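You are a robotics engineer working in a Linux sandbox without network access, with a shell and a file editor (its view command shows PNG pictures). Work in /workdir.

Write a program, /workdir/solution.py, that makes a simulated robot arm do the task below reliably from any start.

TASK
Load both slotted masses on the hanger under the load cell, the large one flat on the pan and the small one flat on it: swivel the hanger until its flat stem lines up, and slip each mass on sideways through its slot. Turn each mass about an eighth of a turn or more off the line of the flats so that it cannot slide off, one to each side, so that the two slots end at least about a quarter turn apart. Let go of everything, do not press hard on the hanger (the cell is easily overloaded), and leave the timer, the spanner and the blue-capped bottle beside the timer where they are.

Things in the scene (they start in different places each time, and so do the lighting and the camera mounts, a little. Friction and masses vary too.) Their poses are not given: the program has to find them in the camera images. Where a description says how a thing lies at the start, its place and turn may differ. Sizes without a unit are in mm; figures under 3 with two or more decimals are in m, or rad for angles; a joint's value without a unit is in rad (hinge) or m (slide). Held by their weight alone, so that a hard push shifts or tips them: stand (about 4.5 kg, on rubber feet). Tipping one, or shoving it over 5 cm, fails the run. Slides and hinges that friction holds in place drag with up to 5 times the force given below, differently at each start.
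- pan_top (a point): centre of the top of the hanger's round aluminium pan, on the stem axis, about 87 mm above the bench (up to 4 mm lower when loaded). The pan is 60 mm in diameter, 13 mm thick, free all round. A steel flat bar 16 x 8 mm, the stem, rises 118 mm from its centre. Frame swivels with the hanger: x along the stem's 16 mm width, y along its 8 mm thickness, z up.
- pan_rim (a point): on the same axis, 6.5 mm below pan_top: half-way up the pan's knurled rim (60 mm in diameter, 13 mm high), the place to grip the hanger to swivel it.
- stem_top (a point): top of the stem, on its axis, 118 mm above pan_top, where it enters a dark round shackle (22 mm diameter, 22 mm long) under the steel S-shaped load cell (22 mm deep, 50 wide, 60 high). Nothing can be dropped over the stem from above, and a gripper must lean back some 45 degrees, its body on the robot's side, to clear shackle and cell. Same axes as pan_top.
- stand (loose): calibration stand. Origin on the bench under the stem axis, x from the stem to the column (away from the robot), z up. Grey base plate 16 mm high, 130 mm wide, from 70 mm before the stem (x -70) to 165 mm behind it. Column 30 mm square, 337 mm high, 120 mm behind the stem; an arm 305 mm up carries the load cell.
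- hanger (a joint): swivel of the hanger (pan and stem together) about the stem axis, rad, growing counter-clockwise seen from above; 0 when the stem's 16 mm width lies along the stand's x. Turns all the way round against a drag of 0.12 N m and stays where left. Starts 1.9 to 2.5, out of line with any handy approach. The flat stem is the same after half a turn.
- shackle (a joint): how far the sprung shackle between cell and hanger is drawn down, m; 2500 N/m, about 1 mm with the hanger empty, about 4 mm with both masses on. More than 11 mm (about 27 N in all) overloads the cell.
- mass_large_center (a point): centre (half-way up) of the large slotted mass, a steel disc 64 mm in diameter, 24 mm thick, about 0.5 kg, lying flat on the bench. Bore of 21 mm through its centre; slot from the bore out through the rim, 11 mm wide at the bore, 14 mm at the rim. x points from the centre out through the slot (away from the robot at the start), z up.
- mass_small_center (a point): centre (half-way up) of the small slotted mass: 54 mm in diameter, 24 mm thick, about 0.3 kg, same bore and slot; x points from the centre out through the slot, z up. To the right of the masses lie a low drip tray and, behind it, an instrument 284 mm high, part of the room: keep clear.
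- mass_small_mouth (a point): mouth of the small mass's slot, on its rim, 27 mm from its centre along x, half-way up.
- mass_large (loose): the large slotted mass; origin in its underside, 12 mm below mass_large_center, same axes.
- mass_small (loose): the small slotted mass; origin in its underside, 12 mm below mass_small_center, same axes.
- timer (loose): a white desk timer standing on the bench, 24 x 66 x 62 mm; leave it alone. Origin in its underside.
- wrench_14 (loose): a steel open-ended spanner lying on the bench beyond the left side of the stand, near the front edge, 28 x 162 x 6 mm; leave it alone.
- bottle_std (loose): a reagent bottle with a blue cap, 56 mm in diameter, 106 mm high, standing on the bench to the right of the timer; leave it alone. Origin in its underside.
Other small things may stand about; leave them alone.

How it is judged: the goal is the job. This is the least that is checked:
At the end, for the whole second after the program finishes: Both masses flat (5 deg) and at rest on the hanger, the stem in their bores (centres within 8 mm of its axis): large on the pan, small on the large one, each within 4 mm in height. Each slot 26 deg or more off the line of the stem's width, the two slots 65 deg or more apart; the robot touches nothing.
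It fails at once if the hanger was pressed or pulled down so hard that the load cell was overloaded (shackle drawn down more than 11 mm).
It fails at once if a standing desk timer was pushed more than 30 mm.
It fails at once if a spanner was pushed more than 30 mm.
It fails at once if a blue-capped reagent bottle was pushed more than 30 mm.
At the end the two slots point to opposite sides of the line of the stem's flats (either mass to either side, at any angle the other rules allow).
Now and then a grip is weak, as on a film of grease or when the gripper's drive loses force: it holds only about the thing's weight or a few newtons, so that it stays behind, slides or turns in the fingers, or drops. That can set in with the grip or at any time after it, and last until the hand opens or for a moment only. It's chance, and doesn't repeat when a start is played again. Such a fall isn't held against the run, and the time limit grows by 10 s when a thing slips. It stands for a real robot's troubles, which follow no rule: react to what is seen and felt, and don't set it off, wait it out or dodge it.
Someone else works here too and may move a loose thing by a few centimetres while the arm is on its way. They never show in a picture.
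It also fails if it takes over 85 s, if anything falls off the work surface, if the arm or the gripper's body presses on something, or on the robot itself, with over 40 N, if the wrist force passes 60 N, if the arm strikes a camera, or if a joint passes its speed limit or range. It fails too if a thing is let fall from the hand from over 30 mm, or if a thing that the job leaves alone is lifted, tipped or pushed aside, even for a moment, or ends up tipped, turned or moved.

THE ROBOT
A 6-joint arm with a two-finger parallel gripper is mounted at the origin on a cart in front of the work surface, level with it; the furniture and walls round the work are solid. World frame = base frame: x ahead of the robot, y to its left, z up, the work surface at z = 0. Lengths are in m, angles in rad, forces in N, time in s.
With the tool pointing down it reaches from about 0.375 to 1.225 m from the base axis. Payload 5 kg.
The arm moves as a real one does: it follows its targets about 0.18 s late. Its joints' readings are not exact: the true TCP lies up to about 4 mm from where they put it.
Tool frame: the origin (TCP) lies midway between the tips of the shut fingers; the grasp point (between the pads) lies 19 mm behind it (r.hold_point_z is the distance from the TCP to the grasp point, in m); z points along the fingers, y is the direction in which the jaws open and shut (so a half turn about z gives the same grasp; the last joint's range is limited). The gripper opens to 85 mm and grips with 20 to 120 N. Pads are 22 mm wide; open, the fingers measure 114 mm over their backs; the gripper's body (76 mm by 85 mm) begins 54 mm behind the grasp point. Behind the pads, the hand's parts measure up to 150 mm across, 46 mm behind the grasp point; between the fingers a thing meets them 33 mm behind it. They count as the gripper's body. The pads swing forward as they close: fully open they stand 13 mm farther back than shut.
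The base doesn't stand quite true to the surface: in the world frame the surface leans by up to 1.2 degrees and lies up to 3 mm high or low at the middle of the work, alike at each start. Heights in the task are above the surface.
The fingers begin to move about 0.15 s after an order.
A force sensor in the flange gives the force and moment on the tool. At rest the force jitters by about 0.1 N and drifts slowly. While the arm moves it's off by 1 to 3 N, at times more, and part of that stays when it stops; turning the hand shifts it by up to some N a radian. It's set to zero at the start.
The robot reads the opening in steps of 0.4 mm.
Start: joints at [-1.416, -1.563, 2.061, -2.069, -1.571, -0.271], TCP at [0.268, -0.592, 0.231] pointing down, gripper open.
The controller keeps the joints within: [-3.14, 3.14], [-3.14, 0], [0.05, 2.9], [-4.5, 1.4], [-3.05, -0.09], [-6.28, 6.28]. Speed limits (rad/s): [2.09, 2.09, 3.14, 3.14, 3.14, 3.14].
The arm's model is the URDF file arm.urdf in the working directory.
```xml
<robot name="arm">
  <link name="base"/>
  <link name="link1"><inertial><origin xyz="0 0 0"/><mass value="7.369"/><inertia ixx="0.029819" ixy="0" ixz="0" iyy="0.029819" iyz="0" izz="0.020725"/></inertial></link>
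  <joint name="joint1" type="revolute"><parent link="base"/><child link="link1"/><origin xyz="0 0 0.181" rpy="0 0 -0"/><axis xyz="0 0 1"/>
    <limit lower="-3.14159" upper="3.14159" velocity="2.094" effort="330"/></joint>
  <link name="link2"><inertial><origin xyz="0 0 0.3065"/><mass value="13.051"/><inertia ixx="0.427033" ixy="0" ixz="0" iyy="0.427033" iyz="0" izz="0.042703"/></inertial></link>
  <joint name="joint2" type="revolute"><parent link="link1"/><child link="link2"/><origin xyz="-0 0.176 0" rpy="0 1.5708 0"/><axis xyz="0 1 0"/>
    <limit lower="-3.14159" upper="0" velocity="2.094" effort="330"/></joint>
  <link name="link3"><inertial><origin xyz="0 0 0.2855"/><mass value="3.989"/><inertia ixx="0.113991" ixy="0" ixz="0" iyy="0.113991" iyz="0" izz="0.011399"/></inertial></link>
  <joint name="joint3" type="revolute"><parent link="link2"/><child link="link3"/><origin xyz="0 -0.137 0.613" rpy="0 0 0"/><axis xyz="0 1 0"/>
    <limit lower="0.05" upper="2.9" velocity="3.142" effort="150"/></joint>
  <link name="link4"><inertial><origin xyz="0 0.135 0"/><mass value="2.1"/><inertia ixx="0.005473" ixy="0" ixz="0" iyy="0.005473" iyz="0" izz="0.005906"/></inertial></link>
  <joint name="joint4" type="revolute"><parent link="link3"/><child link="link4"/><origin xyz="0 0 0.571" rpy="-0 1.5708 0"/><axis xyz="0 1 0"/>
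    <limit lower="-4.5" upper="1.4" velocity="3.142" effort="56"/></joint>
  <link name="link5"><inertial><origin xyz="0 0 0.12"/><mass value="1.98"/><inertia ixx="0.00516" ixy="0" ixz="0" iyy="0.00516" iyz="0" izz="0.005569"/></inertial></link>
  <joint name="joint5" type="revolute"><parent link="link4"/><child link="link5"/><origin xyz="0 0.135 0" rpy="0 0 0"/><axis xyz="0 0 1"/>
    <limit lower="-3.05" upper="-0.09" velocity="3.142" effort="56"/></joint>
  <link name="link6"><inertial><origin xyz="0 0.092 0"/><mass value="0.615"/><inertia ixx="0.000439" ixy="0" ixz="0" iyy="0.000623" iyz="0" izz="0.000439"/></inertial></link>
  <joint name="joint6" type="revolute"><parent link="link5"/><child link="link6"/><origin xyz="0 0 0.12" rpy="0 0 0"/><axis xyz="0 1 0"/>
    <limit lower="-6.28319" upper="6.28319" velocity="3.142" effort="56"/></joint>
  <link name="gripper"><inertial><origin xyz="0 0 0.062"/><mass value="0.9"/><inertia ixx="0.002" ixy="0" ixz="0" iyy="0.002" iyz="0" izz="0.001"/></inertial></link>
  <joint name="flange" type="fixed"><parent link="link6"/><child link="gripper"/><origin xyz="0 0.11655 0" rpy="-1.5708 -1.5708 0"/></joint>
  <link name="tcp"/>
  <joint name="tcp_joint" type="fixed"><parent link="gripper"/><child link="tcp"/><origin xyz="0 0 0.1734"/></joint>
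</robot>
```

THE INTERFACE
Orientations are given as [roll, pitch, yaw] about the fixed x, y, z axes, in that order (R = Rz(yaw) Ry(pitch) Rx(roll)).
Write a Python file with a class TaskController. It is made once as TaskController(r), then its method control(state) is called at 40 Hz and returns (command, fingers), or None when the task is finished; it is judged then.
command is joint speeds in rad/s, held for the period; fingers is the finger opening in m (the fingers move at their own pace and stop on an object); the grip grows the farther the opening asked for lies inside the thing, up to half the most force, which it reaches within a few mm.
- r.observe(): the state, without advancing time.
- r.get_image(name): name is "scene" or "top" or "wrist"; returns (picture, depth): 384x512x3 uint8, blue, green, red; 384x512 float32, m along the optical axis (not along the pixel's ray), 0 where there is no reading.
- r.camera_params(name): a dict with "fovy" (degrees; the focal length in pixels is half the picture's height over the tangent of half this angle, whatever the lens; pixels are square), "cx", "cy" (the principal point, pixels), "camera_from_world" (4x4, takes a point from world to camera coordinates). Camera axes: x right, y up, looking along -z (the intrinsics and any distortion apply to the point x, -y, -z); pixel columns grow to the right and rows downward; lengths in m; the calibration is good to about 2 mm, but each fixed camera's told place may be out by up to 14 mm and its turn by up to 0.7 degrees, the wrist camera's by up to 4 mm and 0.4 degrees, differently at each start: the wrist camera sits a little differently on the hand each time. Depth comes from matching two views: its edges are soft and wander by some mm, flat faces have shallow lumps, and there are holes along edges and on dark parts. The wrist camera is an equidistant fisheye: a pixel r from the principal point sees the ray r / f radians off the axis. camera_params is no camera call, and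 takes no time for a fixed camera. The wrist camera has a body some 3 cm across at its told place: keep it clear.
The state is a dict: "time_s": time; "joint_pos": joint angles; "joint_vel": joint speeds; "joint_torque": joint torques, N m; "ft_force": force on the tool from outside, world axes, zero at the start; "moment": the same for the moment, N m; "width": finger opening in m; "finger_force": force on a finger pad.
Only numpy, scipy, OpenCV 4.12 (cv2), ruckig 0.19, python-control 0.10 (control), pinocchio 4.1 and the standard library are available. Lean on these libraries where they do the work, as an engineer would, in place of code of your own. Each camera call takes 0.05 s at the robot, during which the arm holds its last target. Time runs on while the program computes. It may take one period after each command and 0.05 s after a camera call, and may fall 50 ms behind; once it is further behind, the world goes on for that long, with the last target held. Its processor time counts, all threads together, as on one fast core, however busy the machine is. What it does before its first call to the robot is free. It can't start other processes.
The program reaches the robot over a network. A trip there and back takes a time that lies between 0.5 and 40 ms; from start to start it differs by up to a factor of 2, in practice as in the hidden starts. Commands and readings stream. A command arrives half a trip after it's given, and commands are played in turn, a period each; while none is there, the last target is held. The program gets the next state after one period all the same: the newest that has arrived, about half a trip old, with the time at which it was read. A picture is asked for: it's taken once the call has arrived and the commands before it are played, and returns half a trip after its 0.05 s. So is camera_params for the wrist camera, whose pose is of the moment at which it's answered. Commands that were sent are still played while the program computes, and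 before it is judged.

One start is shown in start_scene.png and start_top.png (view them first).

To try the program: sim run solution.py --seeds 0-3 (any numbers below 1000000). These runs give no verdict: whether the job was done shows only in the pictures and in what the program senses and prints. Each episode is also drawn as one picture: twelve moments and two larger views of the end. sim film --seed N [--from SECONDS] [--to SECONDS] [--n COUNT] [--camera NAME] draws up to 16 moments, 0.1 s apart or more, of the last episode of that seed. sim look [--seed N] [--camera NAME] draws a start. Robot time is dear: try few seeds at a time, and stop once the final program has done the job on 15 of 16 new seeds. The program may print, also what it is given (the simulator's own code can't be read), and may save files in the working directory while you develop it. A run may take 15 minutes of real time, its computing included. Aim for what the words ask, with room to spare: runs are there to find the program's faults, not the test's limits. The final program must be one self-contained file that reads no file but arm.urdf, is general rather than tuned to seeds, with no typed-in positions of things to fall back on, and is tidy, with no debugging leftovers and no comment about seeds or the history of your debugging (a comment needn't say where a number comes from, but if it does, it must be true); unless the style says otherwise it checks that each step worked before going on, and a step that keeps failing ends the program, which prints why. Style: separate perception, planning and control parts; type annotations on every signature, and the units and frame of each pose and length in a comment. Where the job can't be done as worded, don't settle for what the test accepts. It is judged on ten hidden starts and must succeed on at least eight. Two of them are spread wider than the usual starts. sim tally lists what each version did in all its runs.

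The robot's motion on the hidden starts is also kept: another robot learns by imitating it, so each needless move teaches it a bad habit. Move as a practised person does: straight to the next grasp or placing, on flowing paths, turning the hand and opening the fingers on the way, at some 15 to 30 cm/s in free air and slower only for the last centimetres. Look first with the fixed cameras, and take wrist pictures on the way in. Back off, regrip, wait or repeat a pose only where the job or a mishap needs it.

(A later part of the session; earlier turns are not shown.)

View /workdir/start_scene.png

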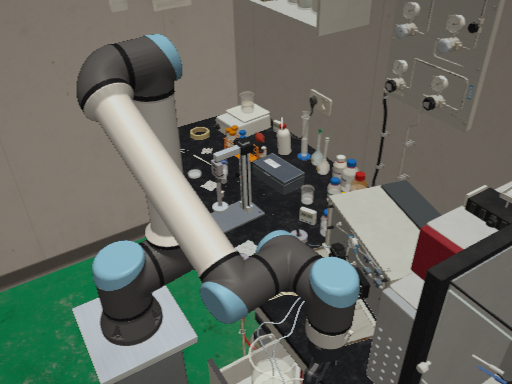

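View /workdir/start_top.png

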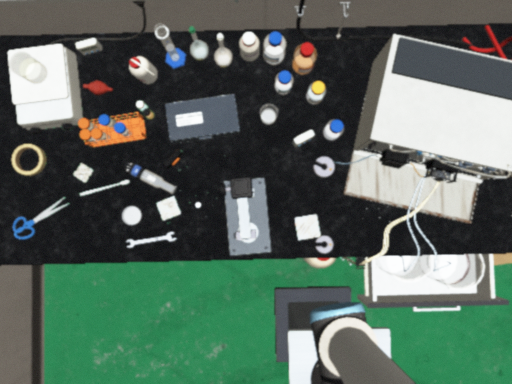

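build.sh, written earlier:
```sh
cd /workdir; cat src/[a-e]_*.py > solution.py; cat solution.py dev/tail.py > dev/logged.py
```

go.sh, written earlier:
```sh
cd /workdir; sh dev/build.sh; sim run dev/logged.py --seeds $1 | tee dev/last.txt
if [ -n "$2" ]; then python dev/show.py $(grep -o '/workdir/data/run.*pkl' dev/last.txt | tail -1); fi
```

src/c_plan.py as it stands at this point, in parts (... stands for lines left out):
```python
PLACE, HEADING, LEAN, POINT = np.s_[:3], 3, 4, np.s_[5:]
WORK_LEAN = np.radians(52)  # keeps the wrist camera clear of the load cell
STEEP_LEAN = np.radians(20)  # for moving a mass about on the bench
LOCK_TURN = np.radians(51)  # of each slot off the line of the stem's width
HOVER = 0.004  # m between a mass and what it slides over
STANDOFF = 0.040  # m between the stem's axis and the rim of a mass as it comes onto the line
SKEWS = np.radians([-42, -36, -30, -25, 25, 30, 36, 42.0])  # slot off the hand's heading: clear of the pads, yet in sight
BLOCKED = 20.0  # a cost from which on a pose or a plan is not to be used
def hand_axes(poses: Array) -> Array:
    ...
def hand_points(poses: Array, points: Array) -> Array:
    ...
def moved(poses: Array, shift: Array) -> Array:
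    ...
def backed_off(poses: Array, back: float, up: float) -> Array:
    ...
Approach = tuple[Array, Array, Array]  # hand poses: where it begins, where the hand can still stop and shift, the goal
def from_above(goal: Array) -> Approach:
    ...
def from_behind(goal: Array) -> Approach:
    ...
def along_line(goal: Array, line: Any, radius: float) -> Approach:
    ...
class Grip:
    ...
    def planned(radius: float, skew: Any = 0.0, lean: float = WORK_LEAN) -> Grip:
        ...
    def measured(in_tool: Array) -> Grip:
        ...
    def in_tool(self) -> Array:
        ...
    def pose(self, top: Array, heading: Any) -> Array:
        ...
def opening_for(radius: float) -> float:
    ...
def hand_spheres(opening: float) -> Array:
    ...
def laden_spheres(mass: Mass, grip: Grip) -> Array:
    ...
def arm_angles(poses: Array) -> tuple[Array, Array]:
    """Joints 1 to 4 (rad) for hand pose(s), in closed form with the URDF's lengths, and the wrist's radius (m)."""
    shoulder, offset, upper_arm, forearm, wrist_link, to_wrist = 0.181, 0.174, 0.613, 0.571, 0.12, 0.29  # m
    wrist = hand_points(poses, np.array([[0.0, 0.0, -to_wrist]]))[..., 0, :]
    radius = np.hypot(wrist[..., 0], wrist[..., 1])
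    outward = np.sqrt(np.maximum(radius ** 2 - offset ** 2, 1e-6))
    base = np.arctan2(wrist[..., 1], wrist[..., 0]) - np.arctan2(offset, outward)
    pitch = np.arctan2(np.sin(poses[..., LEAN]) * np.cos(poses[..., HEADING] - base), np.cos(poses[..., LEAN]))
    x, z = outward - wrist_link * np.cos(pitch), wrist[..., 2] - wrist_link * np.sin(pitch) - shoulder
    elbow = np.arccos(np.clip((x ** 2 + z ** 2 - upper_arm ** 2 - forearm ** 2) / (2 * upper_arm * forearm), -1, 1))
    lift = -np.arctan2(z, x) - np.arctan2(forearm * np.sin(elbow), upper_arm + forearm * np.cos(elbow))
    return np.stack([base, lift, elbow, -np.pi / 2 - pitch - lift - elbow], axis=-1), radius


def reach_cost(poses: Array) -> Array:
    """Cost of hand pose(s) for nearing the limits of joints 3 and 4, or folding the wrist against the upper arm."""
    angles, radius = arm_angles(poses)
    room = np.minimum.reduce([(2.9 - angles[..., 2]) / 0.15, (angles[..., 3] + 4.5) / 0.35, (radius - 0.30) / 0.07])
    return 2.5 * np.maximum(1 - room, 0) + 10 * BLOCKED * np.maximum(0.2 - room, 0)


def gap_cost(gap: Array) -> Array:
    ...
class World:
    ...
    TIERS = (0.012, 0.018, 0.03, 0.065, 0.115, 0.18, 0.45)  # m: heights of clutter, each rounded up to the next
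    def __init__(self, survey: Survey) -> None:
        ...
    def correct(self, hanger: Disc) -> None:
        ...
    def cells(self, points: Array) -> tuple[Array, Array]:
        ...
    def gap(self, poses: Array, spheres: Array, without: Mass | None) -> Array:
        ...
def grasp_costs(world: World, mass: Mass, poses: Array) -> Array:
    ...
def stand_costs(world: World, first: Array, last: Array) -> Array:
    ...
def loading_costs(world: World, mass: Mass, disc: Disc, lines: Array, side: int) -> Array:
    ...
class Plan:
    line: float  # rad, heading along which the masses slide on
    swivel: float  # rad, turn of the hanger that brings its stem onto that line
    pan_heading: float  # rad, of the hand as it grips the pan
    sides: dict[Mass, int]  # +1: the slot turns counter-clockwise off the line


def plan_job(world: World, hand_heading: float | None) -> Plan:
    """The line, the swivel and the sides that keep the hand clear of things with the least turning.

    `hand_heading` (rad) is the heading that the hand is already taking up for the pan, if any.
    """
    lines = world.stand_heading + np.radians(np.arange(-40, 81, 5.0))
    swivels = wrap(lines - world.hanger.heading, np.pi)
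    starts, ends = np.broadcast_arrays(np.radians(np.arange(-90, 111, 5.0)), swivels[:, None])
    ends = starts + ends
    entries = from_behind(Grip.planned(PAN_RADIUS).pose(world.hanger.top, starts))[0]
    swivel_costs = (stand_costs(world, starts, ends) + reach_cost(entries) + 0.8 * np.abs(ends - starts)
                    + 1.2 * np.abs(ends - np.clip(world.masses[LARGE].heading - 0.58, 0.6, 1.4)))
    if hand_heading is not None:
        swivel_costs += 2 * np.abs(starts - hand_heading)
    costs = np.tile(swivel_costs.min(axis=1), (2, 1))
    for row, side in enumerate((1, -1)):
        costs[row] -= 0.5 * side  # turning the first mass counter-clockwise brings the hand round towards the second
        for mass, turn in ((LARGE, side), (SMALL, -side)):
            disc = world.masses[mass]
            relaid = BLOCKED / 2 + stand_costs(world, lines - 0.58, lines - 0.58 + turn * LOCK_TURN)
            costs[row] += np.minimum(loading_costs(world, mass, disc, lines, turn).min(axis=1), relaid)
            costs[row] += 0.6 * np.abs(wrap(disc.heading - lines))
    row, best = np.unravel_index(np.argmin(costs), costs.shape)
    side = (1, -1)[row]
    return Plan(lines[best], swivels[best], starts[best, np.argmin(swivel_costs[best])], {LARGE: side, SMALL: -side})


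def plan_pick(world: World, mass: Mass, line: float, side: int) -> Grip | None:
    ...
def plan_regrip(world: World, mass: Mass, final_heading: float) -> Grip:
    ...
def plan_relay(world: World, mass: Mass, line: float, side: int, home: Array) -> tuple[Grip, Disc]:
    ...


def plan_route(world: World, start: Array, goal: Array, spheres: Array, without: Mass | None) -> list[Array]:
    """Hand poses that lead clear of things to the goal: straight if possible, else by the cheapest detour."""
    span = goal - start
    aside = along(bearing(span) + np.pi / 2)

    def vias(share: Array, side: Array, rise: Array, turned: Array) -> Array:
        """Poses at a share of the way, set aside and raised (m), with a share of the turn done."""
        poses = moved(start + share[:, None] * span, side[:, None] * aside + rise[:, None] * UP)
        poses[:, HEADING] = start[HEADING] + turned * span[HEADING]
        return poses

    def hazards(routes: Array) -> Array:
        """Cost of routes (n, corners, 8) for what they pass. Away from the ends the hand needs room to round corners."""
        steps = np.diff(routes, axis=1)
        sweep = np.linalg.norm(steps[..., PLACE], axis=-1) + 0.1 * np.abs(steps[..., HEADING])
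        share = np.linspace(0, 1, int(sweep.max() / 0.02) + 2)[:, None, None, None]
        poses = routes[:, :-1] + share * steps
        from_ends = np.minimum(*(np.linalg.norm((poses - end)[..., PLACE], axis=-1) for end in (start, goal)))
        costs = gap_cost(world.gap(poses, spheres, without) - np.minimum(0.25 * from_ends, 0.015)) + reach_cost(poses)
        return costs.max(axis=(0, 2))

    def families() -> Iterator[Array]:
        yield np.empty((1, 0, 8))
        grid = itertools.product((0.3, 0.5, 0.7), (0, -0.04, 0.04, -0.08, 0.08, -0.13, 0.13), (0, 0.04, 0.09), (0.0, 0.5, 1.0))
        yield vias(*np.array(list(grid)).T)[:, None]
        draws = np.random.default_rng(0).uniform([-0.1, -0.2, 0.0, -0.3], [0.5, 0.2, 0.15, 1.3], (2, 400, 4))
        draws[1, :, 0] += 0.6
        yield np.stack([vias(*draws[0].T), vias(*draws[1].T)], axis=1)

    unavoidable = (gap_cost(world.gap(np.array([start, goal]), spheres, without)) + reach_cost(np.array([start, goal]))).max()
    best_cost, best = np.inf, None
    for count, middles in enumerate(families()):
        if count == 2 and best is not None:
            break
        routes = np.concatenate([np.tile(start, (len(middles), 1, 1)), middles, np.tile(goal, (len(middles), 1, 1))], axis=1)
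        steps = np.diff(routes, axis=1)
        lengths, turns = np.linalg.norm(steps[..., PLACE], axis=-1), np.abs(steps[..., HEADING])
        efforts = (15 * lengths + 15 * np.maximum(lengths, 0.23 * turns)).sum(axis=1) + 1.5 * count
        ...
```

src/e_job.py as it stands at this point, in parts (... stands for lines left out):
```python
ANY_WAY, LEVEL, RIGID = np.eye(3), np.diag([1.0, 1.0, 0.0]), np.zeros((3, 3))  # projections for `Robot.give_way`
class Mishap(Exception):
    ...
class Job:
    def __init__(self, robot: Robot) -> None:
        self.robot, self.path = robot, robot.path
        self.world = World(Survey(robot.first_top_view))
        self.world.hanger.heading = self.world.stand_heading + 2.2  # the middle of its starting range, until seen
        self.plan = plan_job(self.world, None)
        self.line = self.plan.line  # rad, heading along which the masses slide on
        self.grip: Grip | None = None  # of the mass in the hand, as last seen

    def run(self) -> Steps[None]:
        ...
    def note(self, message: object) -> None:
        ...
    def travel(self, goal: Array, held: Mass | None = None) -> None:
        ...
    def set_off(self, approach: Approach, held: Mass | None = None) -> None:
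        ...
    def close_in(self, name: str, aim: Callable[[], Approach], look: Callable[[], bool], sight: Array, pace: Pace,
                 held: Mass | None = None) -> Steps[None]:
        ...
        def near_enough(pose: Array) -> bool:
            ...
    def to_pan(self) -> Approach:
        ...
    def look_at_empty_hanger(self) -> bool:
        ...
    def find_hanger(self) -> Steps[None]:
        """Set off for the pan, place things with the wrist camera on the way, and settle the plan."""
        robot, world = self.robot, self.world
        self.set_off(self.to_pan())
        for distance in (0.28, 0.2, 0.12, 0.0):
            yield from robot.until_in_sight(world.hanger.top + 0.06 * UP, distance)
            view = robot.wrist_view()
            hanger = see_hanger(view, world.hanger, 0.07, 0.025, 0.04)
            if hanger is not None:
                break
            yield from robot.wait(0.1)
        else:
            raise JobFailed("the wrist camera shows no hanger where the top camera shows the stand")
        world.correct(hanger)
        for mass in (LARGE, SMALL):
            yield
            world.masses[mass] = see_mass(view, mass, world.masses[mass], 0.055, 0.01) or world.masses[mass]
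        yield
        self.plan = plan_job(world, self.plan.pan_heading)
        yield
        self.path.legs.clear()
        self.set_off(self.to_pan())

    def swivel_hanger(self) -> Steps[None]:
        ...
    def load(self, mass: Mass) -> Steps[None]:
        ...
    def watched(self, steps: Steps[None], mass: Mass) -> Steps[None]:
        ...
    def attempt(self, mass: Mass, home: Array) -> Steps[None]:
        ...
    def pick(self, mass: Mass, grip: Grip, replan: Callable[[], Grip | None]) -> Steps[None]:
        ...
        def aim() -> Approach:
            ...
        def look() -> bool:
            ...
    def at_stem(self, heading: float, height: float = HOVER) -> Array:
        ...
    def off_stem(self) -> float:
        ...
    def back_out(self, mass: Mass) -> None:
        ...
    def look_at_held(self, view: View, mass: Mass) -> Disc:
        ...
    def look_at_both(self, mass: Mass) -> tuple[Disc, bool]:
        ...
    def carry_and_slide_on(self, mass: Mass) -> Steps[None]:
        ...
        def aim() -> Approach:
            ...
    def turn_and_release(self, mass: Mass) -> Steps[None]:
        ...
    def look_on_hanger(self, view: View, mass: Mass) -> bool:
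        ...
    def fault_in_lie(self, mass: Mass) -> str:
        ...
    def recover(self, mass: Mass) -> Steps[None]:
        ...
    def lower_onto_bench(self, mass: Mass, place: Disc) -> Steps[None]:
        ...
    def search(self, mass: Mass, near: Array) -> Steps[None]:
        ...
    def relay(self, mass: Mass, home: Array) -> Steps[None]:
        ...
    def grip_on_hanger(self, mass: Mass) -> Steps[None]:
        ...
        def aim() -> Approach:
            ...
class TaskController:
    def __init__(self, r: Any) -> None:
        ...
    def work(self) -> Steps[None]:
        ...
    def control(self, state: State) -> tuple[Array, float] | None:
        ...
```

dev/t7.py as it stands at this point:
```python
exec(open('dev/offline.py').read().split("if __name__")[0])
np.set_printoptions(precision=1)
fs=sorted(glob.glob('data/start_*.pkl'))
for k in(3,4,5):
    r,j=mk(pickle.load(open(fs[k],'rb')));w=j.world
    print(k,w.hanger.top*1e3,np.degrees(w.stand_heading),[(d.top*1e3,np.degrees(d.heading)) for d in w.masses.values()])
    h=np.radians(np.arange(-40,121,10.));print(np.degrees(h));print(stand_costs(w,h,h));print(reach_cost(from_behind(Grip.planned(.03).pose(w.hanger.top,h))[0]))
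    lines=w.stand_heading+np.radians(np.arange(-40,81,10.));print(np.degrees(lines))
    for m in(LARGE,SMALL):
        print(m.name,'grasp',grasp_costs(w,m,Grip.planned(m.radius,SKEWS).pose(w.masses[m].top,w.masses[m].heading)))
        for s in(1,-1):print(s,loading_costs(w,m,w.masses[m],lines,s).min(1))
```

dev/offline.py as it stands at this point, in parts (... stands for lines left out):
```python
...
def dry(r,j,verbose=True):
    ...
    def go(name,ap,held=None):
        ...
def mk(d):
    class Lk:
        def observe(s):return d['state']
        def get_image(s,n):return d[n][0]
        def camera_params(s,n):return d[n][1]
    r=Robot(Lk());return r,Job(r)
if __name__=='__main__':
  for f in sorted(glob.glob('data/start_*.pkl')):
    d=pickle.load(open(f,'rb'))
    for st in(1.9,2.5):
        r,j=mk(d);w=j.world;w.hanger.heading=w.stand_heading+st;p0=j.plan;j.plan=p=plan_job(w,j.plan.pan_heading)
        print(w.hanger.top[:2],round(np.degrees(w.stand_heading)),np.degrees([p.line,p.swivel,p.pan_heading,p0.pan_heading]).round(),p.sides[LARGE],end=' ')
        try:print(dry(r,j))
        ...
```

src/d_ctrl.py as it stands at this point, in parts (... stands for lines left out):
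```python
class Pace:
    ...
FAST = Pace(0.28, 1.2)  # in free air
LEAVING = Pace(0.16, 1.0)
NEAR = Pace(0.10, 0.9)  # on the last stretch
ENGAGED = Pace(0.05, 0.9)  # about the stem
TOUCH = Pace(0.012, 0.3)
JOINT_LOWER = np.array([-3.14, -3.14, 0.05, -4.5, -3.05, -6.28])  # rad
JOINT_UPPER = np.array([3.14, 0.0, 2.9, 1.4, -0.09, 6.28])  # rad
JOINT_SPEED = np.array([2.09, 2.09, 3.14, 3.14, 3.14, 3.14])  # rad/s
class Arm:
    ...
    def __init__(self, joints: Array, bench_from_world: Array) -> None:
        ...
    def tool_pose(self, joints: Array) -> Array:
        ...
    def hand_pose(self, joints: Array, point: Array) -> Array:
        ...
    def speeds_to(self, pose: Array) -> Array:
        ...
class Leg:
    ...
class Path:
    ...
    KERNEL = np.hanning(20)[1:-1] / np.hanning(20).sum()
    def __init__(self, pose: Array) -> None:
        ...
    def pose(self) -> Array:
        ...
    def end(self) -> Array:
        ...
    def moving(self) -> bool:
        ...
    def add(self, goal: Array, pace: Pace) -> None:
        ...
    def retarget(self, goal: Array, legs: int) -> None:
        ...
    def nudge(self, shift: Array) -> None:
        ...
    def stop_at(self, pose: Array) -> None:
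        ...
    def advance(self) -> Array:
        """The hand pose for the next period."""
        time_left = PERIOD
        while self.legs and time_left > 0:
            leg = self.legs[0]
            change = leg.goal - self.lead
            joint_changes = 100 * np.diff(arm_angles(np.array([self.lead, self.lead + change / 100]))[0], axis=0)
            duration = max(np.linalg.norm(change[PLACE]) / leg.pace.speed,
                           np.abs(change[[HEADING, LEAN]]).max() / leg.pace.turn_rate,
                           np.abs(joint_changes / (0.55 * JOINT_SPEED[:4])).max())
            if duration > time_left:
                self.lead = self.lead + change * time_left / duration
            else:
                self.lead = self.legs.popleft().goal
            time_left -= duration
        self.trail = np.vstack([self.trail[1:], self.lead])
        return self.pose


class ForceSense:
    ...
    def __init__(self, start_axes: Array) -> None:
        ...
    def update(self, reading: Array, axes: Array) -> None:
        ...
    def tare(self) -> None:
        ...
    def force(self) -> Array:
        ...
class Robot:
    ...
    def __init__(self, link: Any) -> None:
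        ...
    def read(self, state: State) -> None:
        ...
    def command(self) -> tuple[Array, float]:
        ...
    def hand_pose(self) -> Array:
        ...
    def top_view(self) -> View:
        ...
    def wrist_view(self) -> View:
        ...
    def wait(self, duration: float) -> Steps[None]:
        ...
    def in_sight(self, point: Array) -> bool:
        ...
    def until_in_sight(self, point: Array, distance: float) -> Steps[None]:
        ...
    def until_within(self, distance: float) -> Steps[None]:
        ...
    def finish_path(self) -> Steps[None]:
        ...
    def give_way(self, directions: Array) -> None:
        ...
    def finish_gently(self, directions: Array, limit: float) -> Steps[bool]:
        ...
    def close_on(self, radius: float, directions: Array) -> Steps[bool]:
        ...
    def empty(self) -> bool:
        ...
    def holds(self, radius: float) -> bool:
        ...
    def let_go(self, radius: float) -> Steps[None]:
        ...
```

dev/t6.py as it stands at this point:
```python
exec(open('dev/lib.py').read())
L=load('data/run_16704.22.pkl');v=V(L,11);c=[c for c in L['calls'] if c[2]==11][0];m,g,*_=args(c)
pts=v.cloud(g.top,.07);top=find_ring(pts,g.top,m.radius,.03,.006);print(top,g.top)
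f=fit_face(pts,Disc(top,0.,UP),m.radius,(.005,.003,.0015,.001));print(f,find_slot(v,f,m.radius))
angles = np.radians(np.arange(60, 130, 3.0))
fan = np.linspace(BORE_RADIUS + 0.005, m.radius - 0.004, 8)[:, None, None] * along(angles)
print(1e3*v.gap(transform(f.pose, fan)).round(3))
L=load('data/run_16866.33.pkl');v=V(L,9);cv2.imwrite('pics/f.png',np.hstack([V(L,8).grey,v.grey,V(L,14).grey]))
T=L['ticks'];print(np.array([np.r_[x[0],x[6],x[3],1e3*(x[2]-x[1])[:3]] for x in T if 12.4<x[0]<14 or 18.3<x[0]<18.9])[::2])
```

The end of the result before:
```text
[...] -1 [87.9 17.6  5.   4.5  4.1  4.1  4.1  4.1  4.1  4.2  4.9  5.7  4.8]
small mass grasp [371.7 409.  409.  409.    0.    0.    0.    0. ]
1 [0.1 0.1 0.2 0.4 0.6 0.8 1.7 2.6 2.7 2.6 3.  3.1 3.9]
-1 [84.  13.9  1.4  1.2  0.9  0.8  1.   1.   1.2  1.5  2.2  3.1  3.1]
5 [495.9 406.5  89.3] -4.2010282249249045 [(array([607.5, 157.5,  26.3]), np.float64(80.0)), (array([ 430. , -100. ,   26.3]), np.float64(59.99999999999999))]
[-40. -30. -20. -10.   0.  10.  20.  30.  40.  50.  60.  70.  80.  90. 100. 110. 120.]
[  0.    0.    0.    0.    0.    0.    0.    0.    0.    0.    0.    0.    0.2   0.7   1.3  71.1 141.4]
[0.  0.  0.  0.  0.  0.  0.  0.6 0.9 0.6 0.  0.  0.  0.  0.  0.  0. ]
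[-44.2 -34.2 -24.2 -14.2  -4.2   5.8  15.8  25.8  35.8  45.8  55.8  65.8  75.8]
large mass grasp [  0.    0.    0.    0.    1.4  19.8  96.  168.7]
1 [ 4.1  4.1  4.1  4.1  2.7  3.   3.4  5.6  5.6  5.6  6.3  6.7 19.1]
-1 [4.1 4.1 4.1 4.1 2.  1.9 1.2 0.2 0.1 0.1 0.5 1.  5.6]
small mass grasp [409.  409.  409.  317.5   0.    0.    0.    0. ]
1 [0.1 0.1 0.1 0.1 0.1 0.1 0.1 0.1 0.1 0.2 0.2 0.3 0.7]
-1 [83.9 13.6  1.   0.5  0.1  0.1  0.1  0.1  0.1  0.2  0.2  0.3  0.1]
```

```bash
cd /workdir; python - <<'E'
s=open('src/c_plan.py').read()
s=s.replace("return 2.5 * np.maximum(1 - room, 0)","return 1.5 * np.maximum(1 - room, 0)")
s=s.replace('''def plan_job(world: World, hand_heading: float | None) -> Plan:''','''def plan_job(world: World, hand_heading: float) -> Plan:''')
s=s.replace("`hand_heading` (rad) is the heading that the hand is already taking up for the pan, if any.","`hand_heading` (rad) is the heading with which the hand comes to the pan most readily.")
s=s.replace('''    if hand_heading is not None:
        swivel_costs += 2 * np.abs(starts - hand_heading)
''','')
s=s.replace('''0.58, 0.6, 1.4)))''','''0.58, 0.6, 1.4))
                    + 1.5 * np.abs(starts - hand_heading))''')
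s=s.replace("np.arange(-40, 81, 5.0)","np.arange(-10, 81, 5.0)")
s=s.replace('''    starts, ends = np.broadcast_arrays(np.radians(np.arange(-90, 111, 5.0)), swivels[:, None])
    ends = starts + ends
''','''    starts = np.tile(np.radians(np.arange(-90, 111, 5.0)), (len(lines), 1))
    ends = starts + swivels[:, None]
''')
open('src/c_plan.py','w').write(s)
s=open('src/e_job.py').read()
s=s.replace("plan_job(self.world, None)","plan_job(self.world, bearing(self.world.hanger.top - self.path.end[PLACE]))")
s=s.replace('''        self.plan = plan_job(world, self.plan.pan_heading)
        yield
        self.path.legs.clear()
        self.set_off(self.to_pan())
''','''        heading = self.plan.pan_heading
        self.plan = plan_job(world, heading)
        if abs(self.plan.pan_heading - heading) < 0.01:
            self.path.retarget(self.to_pan()[1], 2)
        else:
            yield
            self.path.legs.clear()
            self.set_off(self.to_pan())
''')
open('src/e_job.py','w').write(s)
E
cat > dev/mc.py <<'E'
exec(open('dev/offline.py').read().split("if __name__")[0])
fs=sorted(glob.glob('data/start_*.pkl'));rng=np.random.default_rng(int(sys.argv[1]));wide=float(sys.argv[2])
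S0=Survey
for it in range(int(sys.argv[3])):
    d=pickle.load(open(fs[rng.integers(8)],'rb'));Survey=S0;r,j=mk(d)
    s0=S0(r.first_top_view);foot,sh=s0.find_stand();H=s0.height_map();C=s0.cell_places()
    H[np.hypot(*cv2.split(C-(foot+.05*along(sh))[:2]))<.17]=0
    for m,x in s0.find_masses((LARGE,SMALL)).items():H[np.hypot(*cv2.split(C-x.top[:2]))<.045]=0
    D=cv2.distanceTransform((np.nan_to_num(H)<.03).astype(np.uint8),cv2.DIST_L2,5)*.0025
    U=lambda a,b:(a+b)/2+wide*(b-a)/2*rng.uniform(-1,1)
    nf=np.array([U(.47,.57),U(.25,.41),foot[2]]);nh=np.radians(U(-13,13));ms={}
    while len(ms)<2:
        m=(LARGE,SMALL)[len(ms)];p=np.array([max(.42,U(.43,.66)),U(-.11,.18),foot[2]+.024]);l=(p-nf)@plane_pose(nf,UP,nh)[:3,:3]
        if abs(l[1])<.065+.06 or any(np.linalg.norm(p-x.top)<.09 for x in ms.values()) or D[tuple(((p[:2]-S0.CORNER)/.0025).astype(int))]<.09 or (p[0]>.55 and p[1]<0.):continue
        ms[m]=Disc(p,np.radians(U(60,120)),UP)
    class Survey(S0):
        def find_stand(s):return nf,nh
        def find_masses(s,m):return ms
        def height_map(s):return H
    desc=f"{nf[:2]} {np.degrees(nh):.0f} "+' '.join(f"{x.top[:2]}{np.degrees(x.heading):.0f}" for x in ms.values())
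    try:
        r,j=mk(d);w=j.world;w.hanger.heading=w.stand_heading+U(1.9,2.5);p0=j.plan;j.plan=p=plan_job(w,j.plan.pan_heading)
        print(desc,np.degrees([p.line,p.swivel,p.pan_heading,p0.pan_heading]).round(),p.sides[LARGE],end=' ');print(dry(r,j))
    except Exception as e:print(desc,'FAIL',repr(e))
E
sh dev/build.sh; export OMP_NUM_THREADS=1; python dev/offline.py >/tmp/o0 & python dev/mc.py 1 1 30 > /tmp/o1 & python dev/mc.py 2 1.35 30 > /tmp/o2 & python dev/mc.py 3 1.35 30 >/tmp/o3; wait; cat /tmp/o0 /tmp/o1; echo; cat /tmp/o2 /tmp/o3 | grep -E 'FAIL|RELAY|2v|err [1-9]|self (-|[0-9]$|1[0-9]$)'
```

```text
[0.552 0.255] -12 [ 68. -29.  75.  80.] 1 pan:0v/3ms pick30:0v/3ms carry:0v/3ms pick25:0v/3ms carry:0v/3ms T 13.7 v 0.64(j6) err 0.0 self 71
[0.552 0.255] -12 [ 68. -63.  80.  80.] 1 pan:0v/3ms pick30:0v/3ms carry:0v/3ms pick25:0v/2ms carry:0v/3ms T 14.9 v 0.64(j6) err 0.0 self 20
[0.528 0.352] 3 [ 83. -29.  75.  75.] 1 pan:1v/12ms pick36:0v/3ms carry:0v/3ms pick36:0v/3ms carry:0v/3ms T 15.5 v 0.56(j4) err 0.0 self 43
[0.528 0.352] 3 [ 83. -63.  75.  75.] 1 pan:1v/12ms pick36:1v/21ms carry:0v/3ms pick36:0v/3ms carry:0v/3ms T 16.6 v 0.56(j4) err 0.0 self 50
[0.537 0.378] -10 [ 70. -29.  70.  70.] 1 pan:1v/22ms pick42:0v/6ms carry:0v/4ms pick25:0v/4ms carry:0v/4ms T 15.8 v 0.55(j4) err 0.0 self 71
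[0.537 0.378] -10 [ 70. -63.  70.  70.] 1 pan:1v/24ms pick42:1v/18ms carry:0v/3ms pick25:0v/3ms carry:0v/3ms T 16.7 v 0.55(j4) err 0.0 self 68
[0.488 0.387] 9 [ 79. -39.  90.  80.] 1 pan:1v/12ms pick25:0v/3ms carry:0v/3ms pick-25:0v/3ms carry:0v/3ms T 15.9 v 0.56(j4) err 0.0 self 34
[0.488 0.387] 9 [ 79. -73.  80.  80.] 1 pan:1v/13ms pick25:1v/30ms carry:0v/3ms pick-25:0v/3ms carry:0v/3ms T 17.3 v 0.58(j6) err 0.0 self 19
[0.47  0.366] -10 [-10.  71.   0.  10.] 1 pan:1v/91ms pick36:0v/3ms carry:2v/180ms pick30:1v/35ms carry:1v/43ms T 20.1 v 0.67(j6) err 0.0 self 51
[0.47  0.366] -10 [10. 57. 10. 10.] 1 pan:1v/84ms pick42:0v/3ms carry:1v/79ms pick30:1v/23ms carry:1v/20ms T 18.7 v 0.66(j6) err 0.0 self 38
[0.496 0.407] -4 [ 51. -54.  75.  75.] -1 pan:1v/21ms pick-25:1v/37ms carry:0v/3ms pick36:1v/16ms carry:0v/3ms T 18.4 v 0.56(j4) err 0.0 self 35
[0.496 0.407] -4 [ 51. -88.  75.  75.] -1 pan:1v/22ms pick-25:1v/65ms carry:0v/3ms pick36:1v/16ms carry:0v/3ms T 19.0 v 0.58(j6) err 0.0 self 36
[0.557 0.382] -6 [ 74. -29.  75.  75.] 1 pan:1v/14ms pick36:0v/3ms carry:0v/3ms pick25:0v/3ms carry:0v/4ms T 16.7 v 0.64(j6) err 0.0 self 63
[0.557 0.382] -6 [ 74. -63.  75.  75.] 1 pan:1v/14ms pick36:0v/4ms carry:0v/3ms pick25:0v/3ms carry:0v/3ms T 17.9 v 0.64(j6) err 0.0 self 34
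[0.546 0.269] -4 [ 76. -29.  80.  65.] 1 pan:0v/3ms pick36:0v/3ms carry:0v/3ms pick25:0v/3ms carry:0v/3ms T 13.7 v 0.60(j6) err 0.0 self 33
[0.546 0.269] -4 [-14.  27.  55.  65.] 1 pan:1v/20ms pick36:0v/4ms carry:1v/30ms pick-25:0v/13ms carry:1v/26ms T 16.8 v 0.68(j6) err 0.0 self 25
[0.565 0.273] 12 [0.502 0.013]110 [0.436 0.109]92 [ 87. -45.  90.  90.] 1 pan:0v/3ms pick42:0v/3ms carry:0v/3ms pick25:0v/2ms carry:0v/2ms T 14.8 v 0.57(j6) err 0.0 self 76
[0.549 0.299] -1 [0.461 0.007]72 [0.49  0.108]77 [ 64. -61.  75.  75.] 1 pan:0v/3ms pick25:1v/13ms carry:0v/3ms pick-25:0v/2ms carry:0v/3ms T 15.5 v 0.56(j4) err 0.0 self 22
[0.566 0.366] 1 [ 0.494 -0.063]118 [0.573 0.115]97 [ 81. -60.  75.  75.] 1 pan:0v/3ms pick42:0v/3ms carry:0v/3ms pick36:0v/2ms carry:0v/3ms T 17.0 v 0.56(j4) err 0.0 self 37
[0.474 0.335] -1 [0.444 0.076]111 [0.623 0.038]91 [ 79. -55. 100.  95.] 1 pan:0v/6ms pick30:1v/10ms carry:0v/5ms pick25:0v/5ms carry:0v/5ms T 16.2 v 0.58(j6) err 0.0 self 19
[0.552 0.359] 7 [0.474 0.123]71 [0.628 0.144]88 [ 67. -58.  75.  75.] -1 pan:1v/12ms pick-25:0v/3ms carry:0v/3ms pick36:0v/3ms carry:0v/3ms T 15.9 v 0.59(j6) err 0.0 self 60
[0.471 0.353] 6 [0.48  0.075]108 [0.541 0.149]85 [ 86. -49. 100. 100.] 1 pan:0v/4ms pick30:0v/3ms carry:0v/3ms pick25:0v/3ms carry:0v/4ms T 15.2 v 0.56(j4) err 0.0 self 28
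[0.537 0.397] 8 [0.634 0.082]75 [ 0.516 -0.018]101 [ 78. -45.  75.  75.] 1 pan:1v/13ms pick42:0v/3ms carry:0v/3ms pick36:0v/3ms carry:0v/3ms T 16.8 v 0.51(j4) err 0.0 self 91
[0.51  0.251] -6 [ 0.527 -0.079]98 [0.517 0.1  ]99 [ 74. -44.  95.  95.] 1 pan:0v/4ms pick30:0v/4ms carry:0v/3ms pick25:0v/3ms carry:0v/4ms T 14.6 v 0.69(j6) err 0.0 self 44
[0.533 0.38 ] -4 [ 0.489 -0.089]75 [0.606 0.092]68 [ 76. -42.  75.  75.] 1 pan:1v/27ms pick30:1v/21ms carry:0v/3ms pick36:0v/3ms carry:0v/4ms T 16.8 v 0.52(j4) err 0.0 self 46
[0.512 0.356] -1 [0.565 0.134]104 [0.514 0.02 ]82 [ 79. -33.  80.  75.] 1 pan:1v/12ms pick36:0v/3ms carry:0v/3ms pick25:0v/3ms carry:0v/3ms T 15.2 v 0.57(j6) err 0.0 self 74
[0.498 0.3  ] -5 [0.608 0.119]106 [0.448 0.032]73 [ 70. -38.  90.  95.] 1 pan:0v/3ms pick36:0v/3ms carry:0v/3ms pick-25:0v/3ms carry:0v/3ms T 14.7 v 0.56(j6) err 0.0 self 43
[0.521 0.376] -5 [0.607 0.042]69 [0.498 0.136]67 [ 55. -74.  75.  75.] 1 pan:1v/18ms pick36:1v/52ms carry:0v/4ms pick-25:0v/4ms carry:0v/4ms T 16.6 v 0.55(j1) err 0.0 self 65
[0.509 0.287] 9 [0.574 0.091]91 [0.501 0.005]116 [ 89. -36.  95. 100.] 1 pan:0v/6ms pick36:0v/5ms carry:0v/5ms pick36:0v/5ms carry:0v/5ms T 14.5 v 0.58(j6) err 0.0 self 76
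[0.569 0.371] -4 [0.578 0.   ]83 [ 0.546 -0.105]90 [ 76. -62.  75.  75.] 1 pan:0v/4ms pick42:0v/3ms carry:0v/3ms pick30:0v/4ms carry:0v/5ms T 17.9 v 0.54(j4) err 0.0 self 55
[0.545 0.321] -8 [0.5  0.18]76 [0.625 0.066]108 [ 52. -71.  75.  75.] -1 pan:0v/3ms pick-25:0v/3ms carry:0v/3ms pick42:0v/3ms carry:0v/3ms T 16.5 v 0.61(j6) err 0.0 self 63
[0.506 0.372] -12 [ 0.533 -0.002]89 [0.612 0.065]112 [ 68. -54.  70.  70.] 1 pan:1v/21ms pick42:1v/24ms carry:0v/3ms pick25:0v/3ms carry:0v/3ms T 17.0 v 0.59(j6) err 0.0 self 20
[0.499 0.375] -6 [0.447 0.169]92 [0.608 0.043]97 [ 49. -55.  75.  75.] -1 pan:1v/13ms pick-25:0v/3ms carry:0v/3ms pick36:1v/27ms carry:0v/3ms T 17.6 v 0.62(j6) err 0.0 self 33
[0.489 0.358] 2 [0.466 0.166]69 [ 0.547 -0.068]103 [ 67. -53.  70.  75.] -1 pan:1v/21ms pick-30:0v/4ms carry:0v/3ms pick36:0v/3ms carry:0v/3ms T 17.1 v 0.57(j6) err 0.0 self 21
[0.475 0.278] -8 [0.554 0.021]117 [0.584 0.135]116 [-13.  65.  -5.   0.] 1 [0.475 0.278] -8 [0.554 0.021]117 [0.584 0.135]116 FAIL JobFailed('the hand has no clear way to where it has to go')
[0.482 0.308] -11 [ 0.491 -0.026]66 [0.6   0.079]96 [ 39. -60.  70.  75.] -1 [0.482 0.308] -11 [ 0.491 -0.026]66 [0.6   0.079]96 FAIL JobFailed('the hand has no clear way to where it has to go')
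[0.539 0.275] -3 [ 0.435 -0.086]73 [0.525 0.024]113 [ 77. -40.  85.  85.] 1 pan:0v/3ms pick30:1v/18ms carry:0v/3ms pick30:0v/3ms carry:0v/3ms T 15.6 v 0.61(j6) err 0.0 self 42
[0.472 0.382] -11 [0.451 0.169]105 [ 0.508 -0.072]83 [ 69. -41.  80.  80.] 1 pan:1v/13ms pick30:1v/6ms carry:0v/3ms pick25:0v/3ms carry:0v/3ms T 16.9 v 0.61(j6) err 0.0 self 22
[0.512 0.263] 11 [0.456 0.025]66 [0.575 0.069]62 [ 81. -67.  65.  65.] -1 pan:1v/12ms pick-25:1v/60ms carry:0v/3ms pick25:0v/3ms carry:0v/3ms T 16.2 v 0.58(j5) err 0.0 self 47
[0.549 0.396] 4 [ 0.435 -0.091]118 [0.579 0.165]81 [ 79. -60.  75.  75.] 1 pan:1v/33ms pick36:1v/30ms carry:0v/5ms pick36:0v/4ms carry:0v/4ms T 17.7 v 0.60(j6) err 0.0 self 71
[0.487 0.294] 1 [0.558 0.035]85 [0.562 0.17 ]87 [ 81. -58.  70. 100.] 1 [0.487 0.294] 1 [0.558 0.035]85 [0.562 0.17 ]87 FAIL JobFailed('the hand has no clear way to where it has to go')
[0.476 0.312] 2 [0.522 0.165]99 [ 0.442 -0.049]68 [ 77. -68.  70.  70.] 1 pan:1v/17ms pick25:1v/59ms carry:0v/4ms pick-25:0v/3ms carry:0v/3ms T 16.6 v 0.62(j6) err 0.0 self 37
[0.507 0.259] 4 [ 0.441 -0.09 ]65 [0.493 0.057]108 [ 79. -43.  95.  95.] 1 pan:0v/4ms pick25:1v/7ms carry:0v/3ms pick25:0v/3ms carry:0v/3ms T 15.0 v 0.65(j6) err 0.0 self 33
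[0.498 0.382] 6 [0.459 0.124]110 [ 0.475 -0.039]90 [ 86. -47.  75.  75.] 1 pan:1v/19ms pick36:1v/19ms carry:0v/3ms pick25:0v/4ms carry:0v/4ms T 17.0 v 0.57(j6) err 0.0 self 24
[0.524 0.284] 7 [ 0.548 -0.022]70 [0.439 0.132]63 [ 77. -67.  65.  65.] 1 pan:1v/13ms pick36:1v/70ms carry:0v/3ms pick-25:0v/3ms carry:0v/3ms T 15.5 v 0.55(j1) err 0.0 self 54
[0.551 0.398] 4 [0.467 0.018]86 [0.575 0.001]101 [ 84. -36.  75.  75.] 1 pan:1v/22ms pick30:0v/3ms carry:0v/3ms pick36:0v/4ms carry:0v/3ms T 17.0 v 0.55(j4) err 0.0 self 22

[0.473 0.315] 6 [0.521 0.087]128 [ 0.448 -0.025]91 [ 86. -64.  70. 105.] 1 pan:1v/12ms pick30:2v/155ms carry:0v/3ms pick25:0v/3ms carry:0v/3ms T 17.4 v 0.64(j6) err 0.0 self 55
[0.482 0.244] -16 [0.608 0.018]122 [ 0.451 -0.093]64 [-21.  44. -60. -60.] 1 [0.482 0.244] -16 [0.608 0.018]122 [ 0.451 -0.093]64 FAIL JobFailed('the hand has no clear way to where it has to go')
[0.468 0.226] 12 [0.421 0.016]89 [0.582 0.037]125 [ 87. -63. -15. 110.] -1 [0.468 0.226] 12 [0.421 0.016]89 [0.582 0.037]125 FAIL JobFailed('the hand has no clear way to where it has to go')
[0.454 0.286] -17 [ 0.528 -0.036]53 [ 0.436 -0.079]85 [-27.  53. -60. -50.] -1 [0.454 0.286] -17 [ 0.528 -0.036]53 [ 0.436 -0.079]85 FAIL JobFailed('the hand has no clear way to where it has to go')
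[0.57  0.393] -16 [ 0.42  -0.061]100 [0.509 0.014]115 [ 64. -61.  65.  65.] 1 pan:1v/20ms pick36:1v/28ms carry:0v/5ms pick36:0v/4ms carry:0v/5ms T 18.9 v 0.60(j6) err 0.0 self 19
[0.48  0.278] -1 [0.466 0.09 ]79 [0.584 0.11 ]122 [ 79. -34.  95. 100.] -1 pan:0v/4ms pick25:0v/5ms carry:0v/5ms pick36:2v/211ms carry:0v/4ms T 15.9 v 0.59(j6) err 0.0 self 26
[0.54  0.428] -12 [0.551 0.105]89 [0.673 0.128]121 [ 68. -28.  70.  70.] 1 pan:1v/21ms pick42:0v/4ms carry:0v/4ms RELAY pick36:0v/3ms carry:0v/3ms T 15.9 v 0.47(j1) err 0.0 self 64
[0.501 0.241] -12 [0.42  0.083]89 [0.522 0.097]125 [-17.  56.   0.   0.] 1 [0.501 0.241] -12 [0.42  0.083]89 [0.522 0.097]125 FAIL JobFailed('the hand has no clear way to where it has to go')
[0.482 0.227] -6 [0.42  0.044]70 [ 0.526 -0.074]122 [-16.  53. -70. -60.] -1 [0.482 0.227] -6 [0.42  0.044]70 [ 0.526 -0.074]122 FAIL JobFailed('the hand has no clear way to where it has to go')
[0.515 0.273] -12 [0.427 0.158]105 [ 0.508 -0.007]109 [ 68. -51.  90.  85.] 1 pan:0v/3ms pick30:1v/6ms carry:0v/3ms pick25:0v/3ms carry:0v/3ms T 15.4 v 0.59(j6) err 0.0 self 18
[0.519 0.249] -1 [ 0.512 -0.153]92 [ 0.51  -0.012]123 [ 79. -41.  95.  95.] 1 pan:0v/6ms RELAY pick30:0v/5ms carry:0v/5ms pick30:0v/5ms carry:0v/5ms T 15.4 v 0.62(j6) err 0.0 self 49
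[0.498 0.271] 1 [0.519 0.101]121 [0.42 0.07]64 [ 76. -63.  65. 100.] 1 pan:1v/17ms pick25:2v/194ms carry:0v/3ms pick-25:0v/3ms carry:0v/3ms T 16.2 v 0.63(j6) err 0.0 self 54
[0.579 0.338] -17 [0.42  0.002]118 [0.463 0.101]82 [ 48. -50.  65.  65.] 1 pan:1v/16ms pick36:0v/3ms carry:0v/3ms pick-25:0v/3ms carry:0v/3ms T 17.2 v 0.61(j6) err 0.0 self 14
[0.583 0.222] -6 [0.56  0.059]103 [ 0.539 -0.15 ]93 [ 69. -68.  75.  75.] 1 pan:0v/5ms pick42:0v/3ms carry:0v/3ms RELAY pick25:0v/3ms carry:0v/3ms T 15.9 v 0.62(j6) err 0.0 self 57
[0.488 0.265] 4 [0.545 0.078]95 [0.449 0.036]125 [ 84. -65.  70. 100.] 1 [0.488 0.265] 4 [0.545 0.078]95 [0.449 0.036]125 FAIL JobFailed('the hand has no clear way to where it has to go')
[0.455 0.365] -6 [ 0.432 -0.106]114 [0.509 0.039]117 [ 74. -58.  90.  95.] -1 pan:1v/13ms pick25:1v/71ms carry:0v/3ms pick30:1v/63ms carry:0v/3ms T 20.0 v 0.58(j6) err 0.0 self 18
[0.496 0.249] -9 [ 0.482 -0.026]115 [ 0.427 -0.127]114 [-14.  71. -10.  -5.] 1 pan:1v/73ms pick42:0v/3ms carry:2v/222ms pick25:2v/237ms carry:2v/449ms T 25.0 v 0.60(j6) err 0.0 self 26
```

```bash
cd /workdir; python - <<'E'
s=open('src/c_plan.py').read()
s=s.replace("(2.9 - angles[..., 2]) / 0.15","(2.89 - angles[..., 2]) / 0.15")
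s=s.replace('''rise: Array, turned: Array) -> Array:
        """Poses at a share of the way, set aside and raised (m), with a share of the turn done."""''','''rise: Array, turned: Array, leaning: Array) -> Array:
        """Poses at a share of the way, set aside and raised (m), with a share of the turn done and of the lean kept."""''')
s=s.replace('''turned * span[HEADING]
''','''turned * span[HEADING]
        poses[:, LEAN] *= leaning
''')
s=s.replace('''(0, 0.04, 0.09), (0.0, 0.5, 1.0))''','''(0, 0.04, 0.09),
                                 (0.0, 0.5, 1.0), (1.0, 0.6) if without is None else (1.0,))''')
s=s.replace("uniform([-0.1, -0.2, 0.0, -0.3], [0.5, 0.2, 0.15, 1.3], (2, 400, 4))","uniform([-0.1, -0.2, 0.0, -0.3, 0.5], [0.5, 0.2, 0.15, 1.3, 1.0], (2, 600, 5))")
s=s.replace("np.abs(steps[..., HEADING])\n        efforts","np.abs(steps[..., [HEADING, LEAN]]).max(axis=-1)\n        efforts")
s=s.replace("0.23 * turns)).sum(axis=1)","0.23 * turns) + np.abs(steps[..., LEAN])).sum(axis=1)")
s=s.replace("+ 0.1 * np.abs(steps[..., HEADING])","+ 0.1 * np.abs(steps[..., [HEADING, LEAN]]).sum(axis=-1)")
s=s.replace('''        poses = routes[:, :-1] + share * steps
        from_ends = np.minimum(*(np.linalg.norm((poses - end)[..., PLACE], axis=-1) for end in (start, goal)))
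        costs = gap_cost(world.gap(poses, spheres, without) - np.minimum(0.25 * from_ends, 0.015)) + reach_cost(poses)
        return costs.max(axis=(0, 2))''','''        poses = routes[:, :-1] + share * steps
        costs = reach_cost(poses)
        live = costs.max(axis=(0, 2)) < unavoidable + BLOCKED / 2
        from_ends = np.minimum(*(np.linalg.norm((poses[:, live] - end)[..., PLACE], axis=-1) for end in (start, goal)))
        costs[:, live] += gap_cost(world.gap(poses[:, live], spheres, without) - np.minimum(0.25 * from_ends, 0.015))
        return costs.max(axis=(0, 2))''')
open('src/c_plan.py','w').write(s)
E
sh dev/build.sh; export OMP_NUM_THREADS=1; python dev/mc.py 4 1 30 >/tmp/o0 & python dev/mc.py 1 1 30 > /tmp/o1 & python dev/mc.py 2 1.35 30 > /tmp/o2 & python dev/mc.py 3 1.35 30 >/tmp/o3; wait; for f in 0 1 2 3; do echo; cat /tmp/o$f| grep -E 'FAIL|RELAY|2v|err [1-9]|self (-|[0-9]$|1[0-9]$)'; done
```

```text

[0.546 0.349] 9 [ 0.442 -0.016]72 [0.638 0.045]104 [ 69. -81.  75.  75.] -1 pan:1v/10ms pick-25:1v/20ms carry:0v/6ms pick36:0v/6ms carry:0v/5ms T 17.5 v 0.80(j6) err 2.0 self 73
[0.491 0.408] -1 [ 0.531 -0.089]86 [0.431 0.091]69 [ 59. -66.  80.  80.] 1 pan:1v/17ms RELAY pick36:1v/48ms carry:0v/4ms pick-25:0v/3ms carry:0v/3ms T 17.6 v 0.56(j1) err 0.0 self 55

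[0.475 0.278] -8 [0.554 0.021]117 [0.584 0.135]116 [-13.  65.  -5.   0.] 1 pan:1v/33ms pick42:0v/5ms carry:2v/102ms pick30:1v/78ms carry:2v/109ms T 19.0 v 0.66(j6) err 0.0 self 40

[0.482 0.244] -16 [0.608 0.018]122 [ 0.451 -0.093]64 [-21.  44. -60. -60.] 1 pan:2v/340ms pick42:1v/90ms carry:2v/76ms pick25:2v/68ms carry:2v/50ms T 21.6 v 0.70(j6) err 0.0 self 28
[0.468 0.226] 12 [0.421 0.016]89 [0.582 0.037]125 [ 87. -63. -15. 110.] -1 [0.468 0.226] 12 [0.421 0.016]89 [0.582 0.037]125 FAIL JobFailed('the hand has no clear way to where it has to go')
[0.454 0.286] -17 [ 0.528 -0.036]53 [ 0.436 -0.079]85 [-27.  53. -60. -50.] -1 pan:2v/248ms pick-25:2v/108ms carry:2v/52ms pick36:2v/127ms carry:2v/67ms T 22.9 v 0.71(j6) err 0.0 self 52
[0.54  0.428] -12 [0.551 0.105]89 [0.673 0.128]121 [ 68. -28.  70.  70.] 1 pan:1v/17ms pick42:0v/3ms carry:0v/3ms RELAY pick36:0v/4ms carry:0v/4ms T 15.9 v 0.47(j1) err 0.0 self 64
[0.501 0.241] -12 [0.42  0.083]89 [0.522 0.097]125 [-22.  51. -60. -55.] 1 pan:2v/298ms pick30:1v/29ms carry:2v/120ms pick25:1v/25ms carry:2v/65ms T 20.6 v 0.73(j6) err 0.0 self 34
[0.482 0.227] -6 [0.42  0.044]70 [ 0.526 -0.074]122 [-16.  53. -70. -60.] -1 pan:2v/274ms RELAY pick30:1v/29ms carry:1v/16ms pick42:2v/271ms carry:2v/55ms T 20.2 v 0.64(j6) err 0.0 self 68

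[0.519 0.249] -1 [ 0.512 -0.153]92 [ 0.51  -0.012]123 [ 79. -41.  95.  95.] 1 pan:0v/5ms RELAY pick30:0v/3ms carry:0v/4ms pick25:0v/3ms carry:0v/3ms T 15.4 v 0.62(j6) err 0.0 self 49
[0.583 0.222] -6 [0.56  0.059]103 [ 0.539 -0.15 ]93 [ 69. -68.  75.  75.] 1 pan:0v/4ms pick42:0v/3ms carry:0v/3ms RELAY pick25:0v/3ms carry:0v/3ms T 15.9 v 0.62(j6) err 0.0 self 57
[0.496 0.249] -9 [ 0.482 -0.026]115 [ 0.427 -0.127]114 [-14.  71. -10.   0.] 1 pan:1v/30ms pick42:0v/4ms carry:2v/58ms pick25:1v/68ms carry:2v/54ms T 20.3 v 0.70(j6) err 0.0 self 48
```

```bash
cd /workdir; python - <<'E'
s=open('src/c_plan.py').read()
s=s.replace("Joints 1 to 4 (rad) for","Joint angles (rad) for")
s=s.replace('''    pitch = np.arctan2(np.sin(poses[..., LEAN]) * np.cos(poses[..., HEADING] - base), np.cos(poses[..., LEAN]))
''','''    lean, swing = poses[..., LEAN], poses[..., HEADING] - base
    pitch = np.arctan2(np.sin(lean) * np.cos(swing), np.cos(lean))
''')
s=s.replace('''    return np.stack([base, lift, elbow, -np.pi / 2 - pitch - lift - elbow], axis=-1), radius''','''    yaw = np.arcsin(np.sin(lean) * np.sin(swing)) - np.pi / 2
    roll = -np.arctan2(np.cos(pitch) * np.sin(swing), np.cos(pitch) * np.cos(lean) * np.cos(swing) + np.sin(pitch) * np.sin(lean))
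    return np.stack([base, lift, elbow, -np.pi / 2 - pitch - lift - elbow, yaw, roll], axis=-1), radius''')
open('src/c_plan.py','w').write(s)
s=open('src/d_ctrl.py').read()
s=s.replace("100 * np.diff(arm_angles(np.array([self.lead, self.lead + change / 100]))[0], axis=0)","100 * wrap(np.diff(arm_angles(np.array([self.lead, self.lead + change / 100]))[0], axis=0))")
s=s.replace("(0.55 * JOINT_SPEED[:4])","(0.55 * JOINT_SPEED)")
open('src/d_ctrl.py','w').write(s)
E
sh dev/build.sh; python - <<'E'
exec(open('dev/lib.py').read())
A=Arm(np.zeros(6),np.eye(4))
for h in(-1,0.3,1.5,2.2):
    p=Grip.planned(.03).pose(np.array([.55,.3,.1]),h);q=arm_angles(p)[0];print(q,1e3*(A.hand_pose(q,p[5:])-p)[:5])
E
sh dev/go.sh 2-5
```

```text
[ 0.57 -1.22  2.25 -2.61 -2.48  1.57] [-0.02  0.03  0.03 -0.   -0.  ]
[ 0.17 -1.15  2.63 -3.95 -1.47 -0.08] [-0.04 -0.01  0.03 -0.   -0.01]
[-0.17 -1.37  2.45 -2.52 -0.67 -1.73] [-0.   -0.04  0.03 -0.    0.  ]
[-0.07 -1.26  2.09 -1.71 -0.93 -2.51] [ 0.02 -0.03  0.03 -0.    0.  ]
seed 2: ran (26.82 s, 0.08 s of it while the program computed)
  peaks (forces smoothed over 0.04 s; joint_speed as a share of its limit): {'wrist_N': 17.52, 'joint_speed': 0.53}; upsets: ['mass_large was moved 19 mm at 3.5 s']
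  printed:
    LOG /workdir/data/run_17558.20.pkl
     15.3 s: the large mass is on, its slot +54 degrees off the line
     20.7 s: the stem has moved
     24.3 s: the small mass does not show on the hanger
     25.5 s: the small mass is on, its slot -50 degrees off the line
seed 3: ran (25.21 s, 0.13 s of it while the program computed)
  peaks (forces smoothed over 0.04 s; joint_speed as a share of its limit): {'wrist_N': 25.11, 'joint_speed': 0.55}; upsets: ['mass_large was moved 25 mm at 2.1 s']
  printed:
    LOG /workdir/data/run_17557.86.pkl
     15.3 s: the large mass is on, its slot +51 degrees off the line
     19.7 s: the stem has moved
     23.4 s: the small mass is on, its slot -51 degrees off the line
seed 4: ran (28.74 s, 0.14 s of it while the program computed)
  peaks (forces smoothed over 0.04 s; joint_speed as a share of its limit): {'wrist_N': 19.71, 'joint_speed': 0.55}
  printed:
    LOG /workdir/data/run_17558.22.pkl
     17.9 s: the large mass is on, its slot +51 degrees off the line
     26.9 s: the small mass is on, its slot -51 degrees off the line
seed 5: ran (32.22 s, 0.17 s of it while the program computed)
  peaks (forces smoothed over 0.04 s; joint_speed as a share of its limit): {'wrist_N': 24.55, 'joint_speed': 0.55}
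  printed:
    LOG /workdir/data/run_17558.29.pkl
     17.2 s: the large mass is on, its slot -52 degrees off the line
     20.5 s: the small mass has left the fingers
     30.4 s: the small mass is on, its slot +53 degrees off the line
seed 2 drawn, picture: /workdir/pics/film_19_2.png
seed 3 drawn, picture: /workdir/pics/film_19_3.png
seed 4 drawn, picture: /workdir/pics/film_19_4.png
seed 5 drawn, picture: /workdir/pics/film_19_5.png
4 run
```

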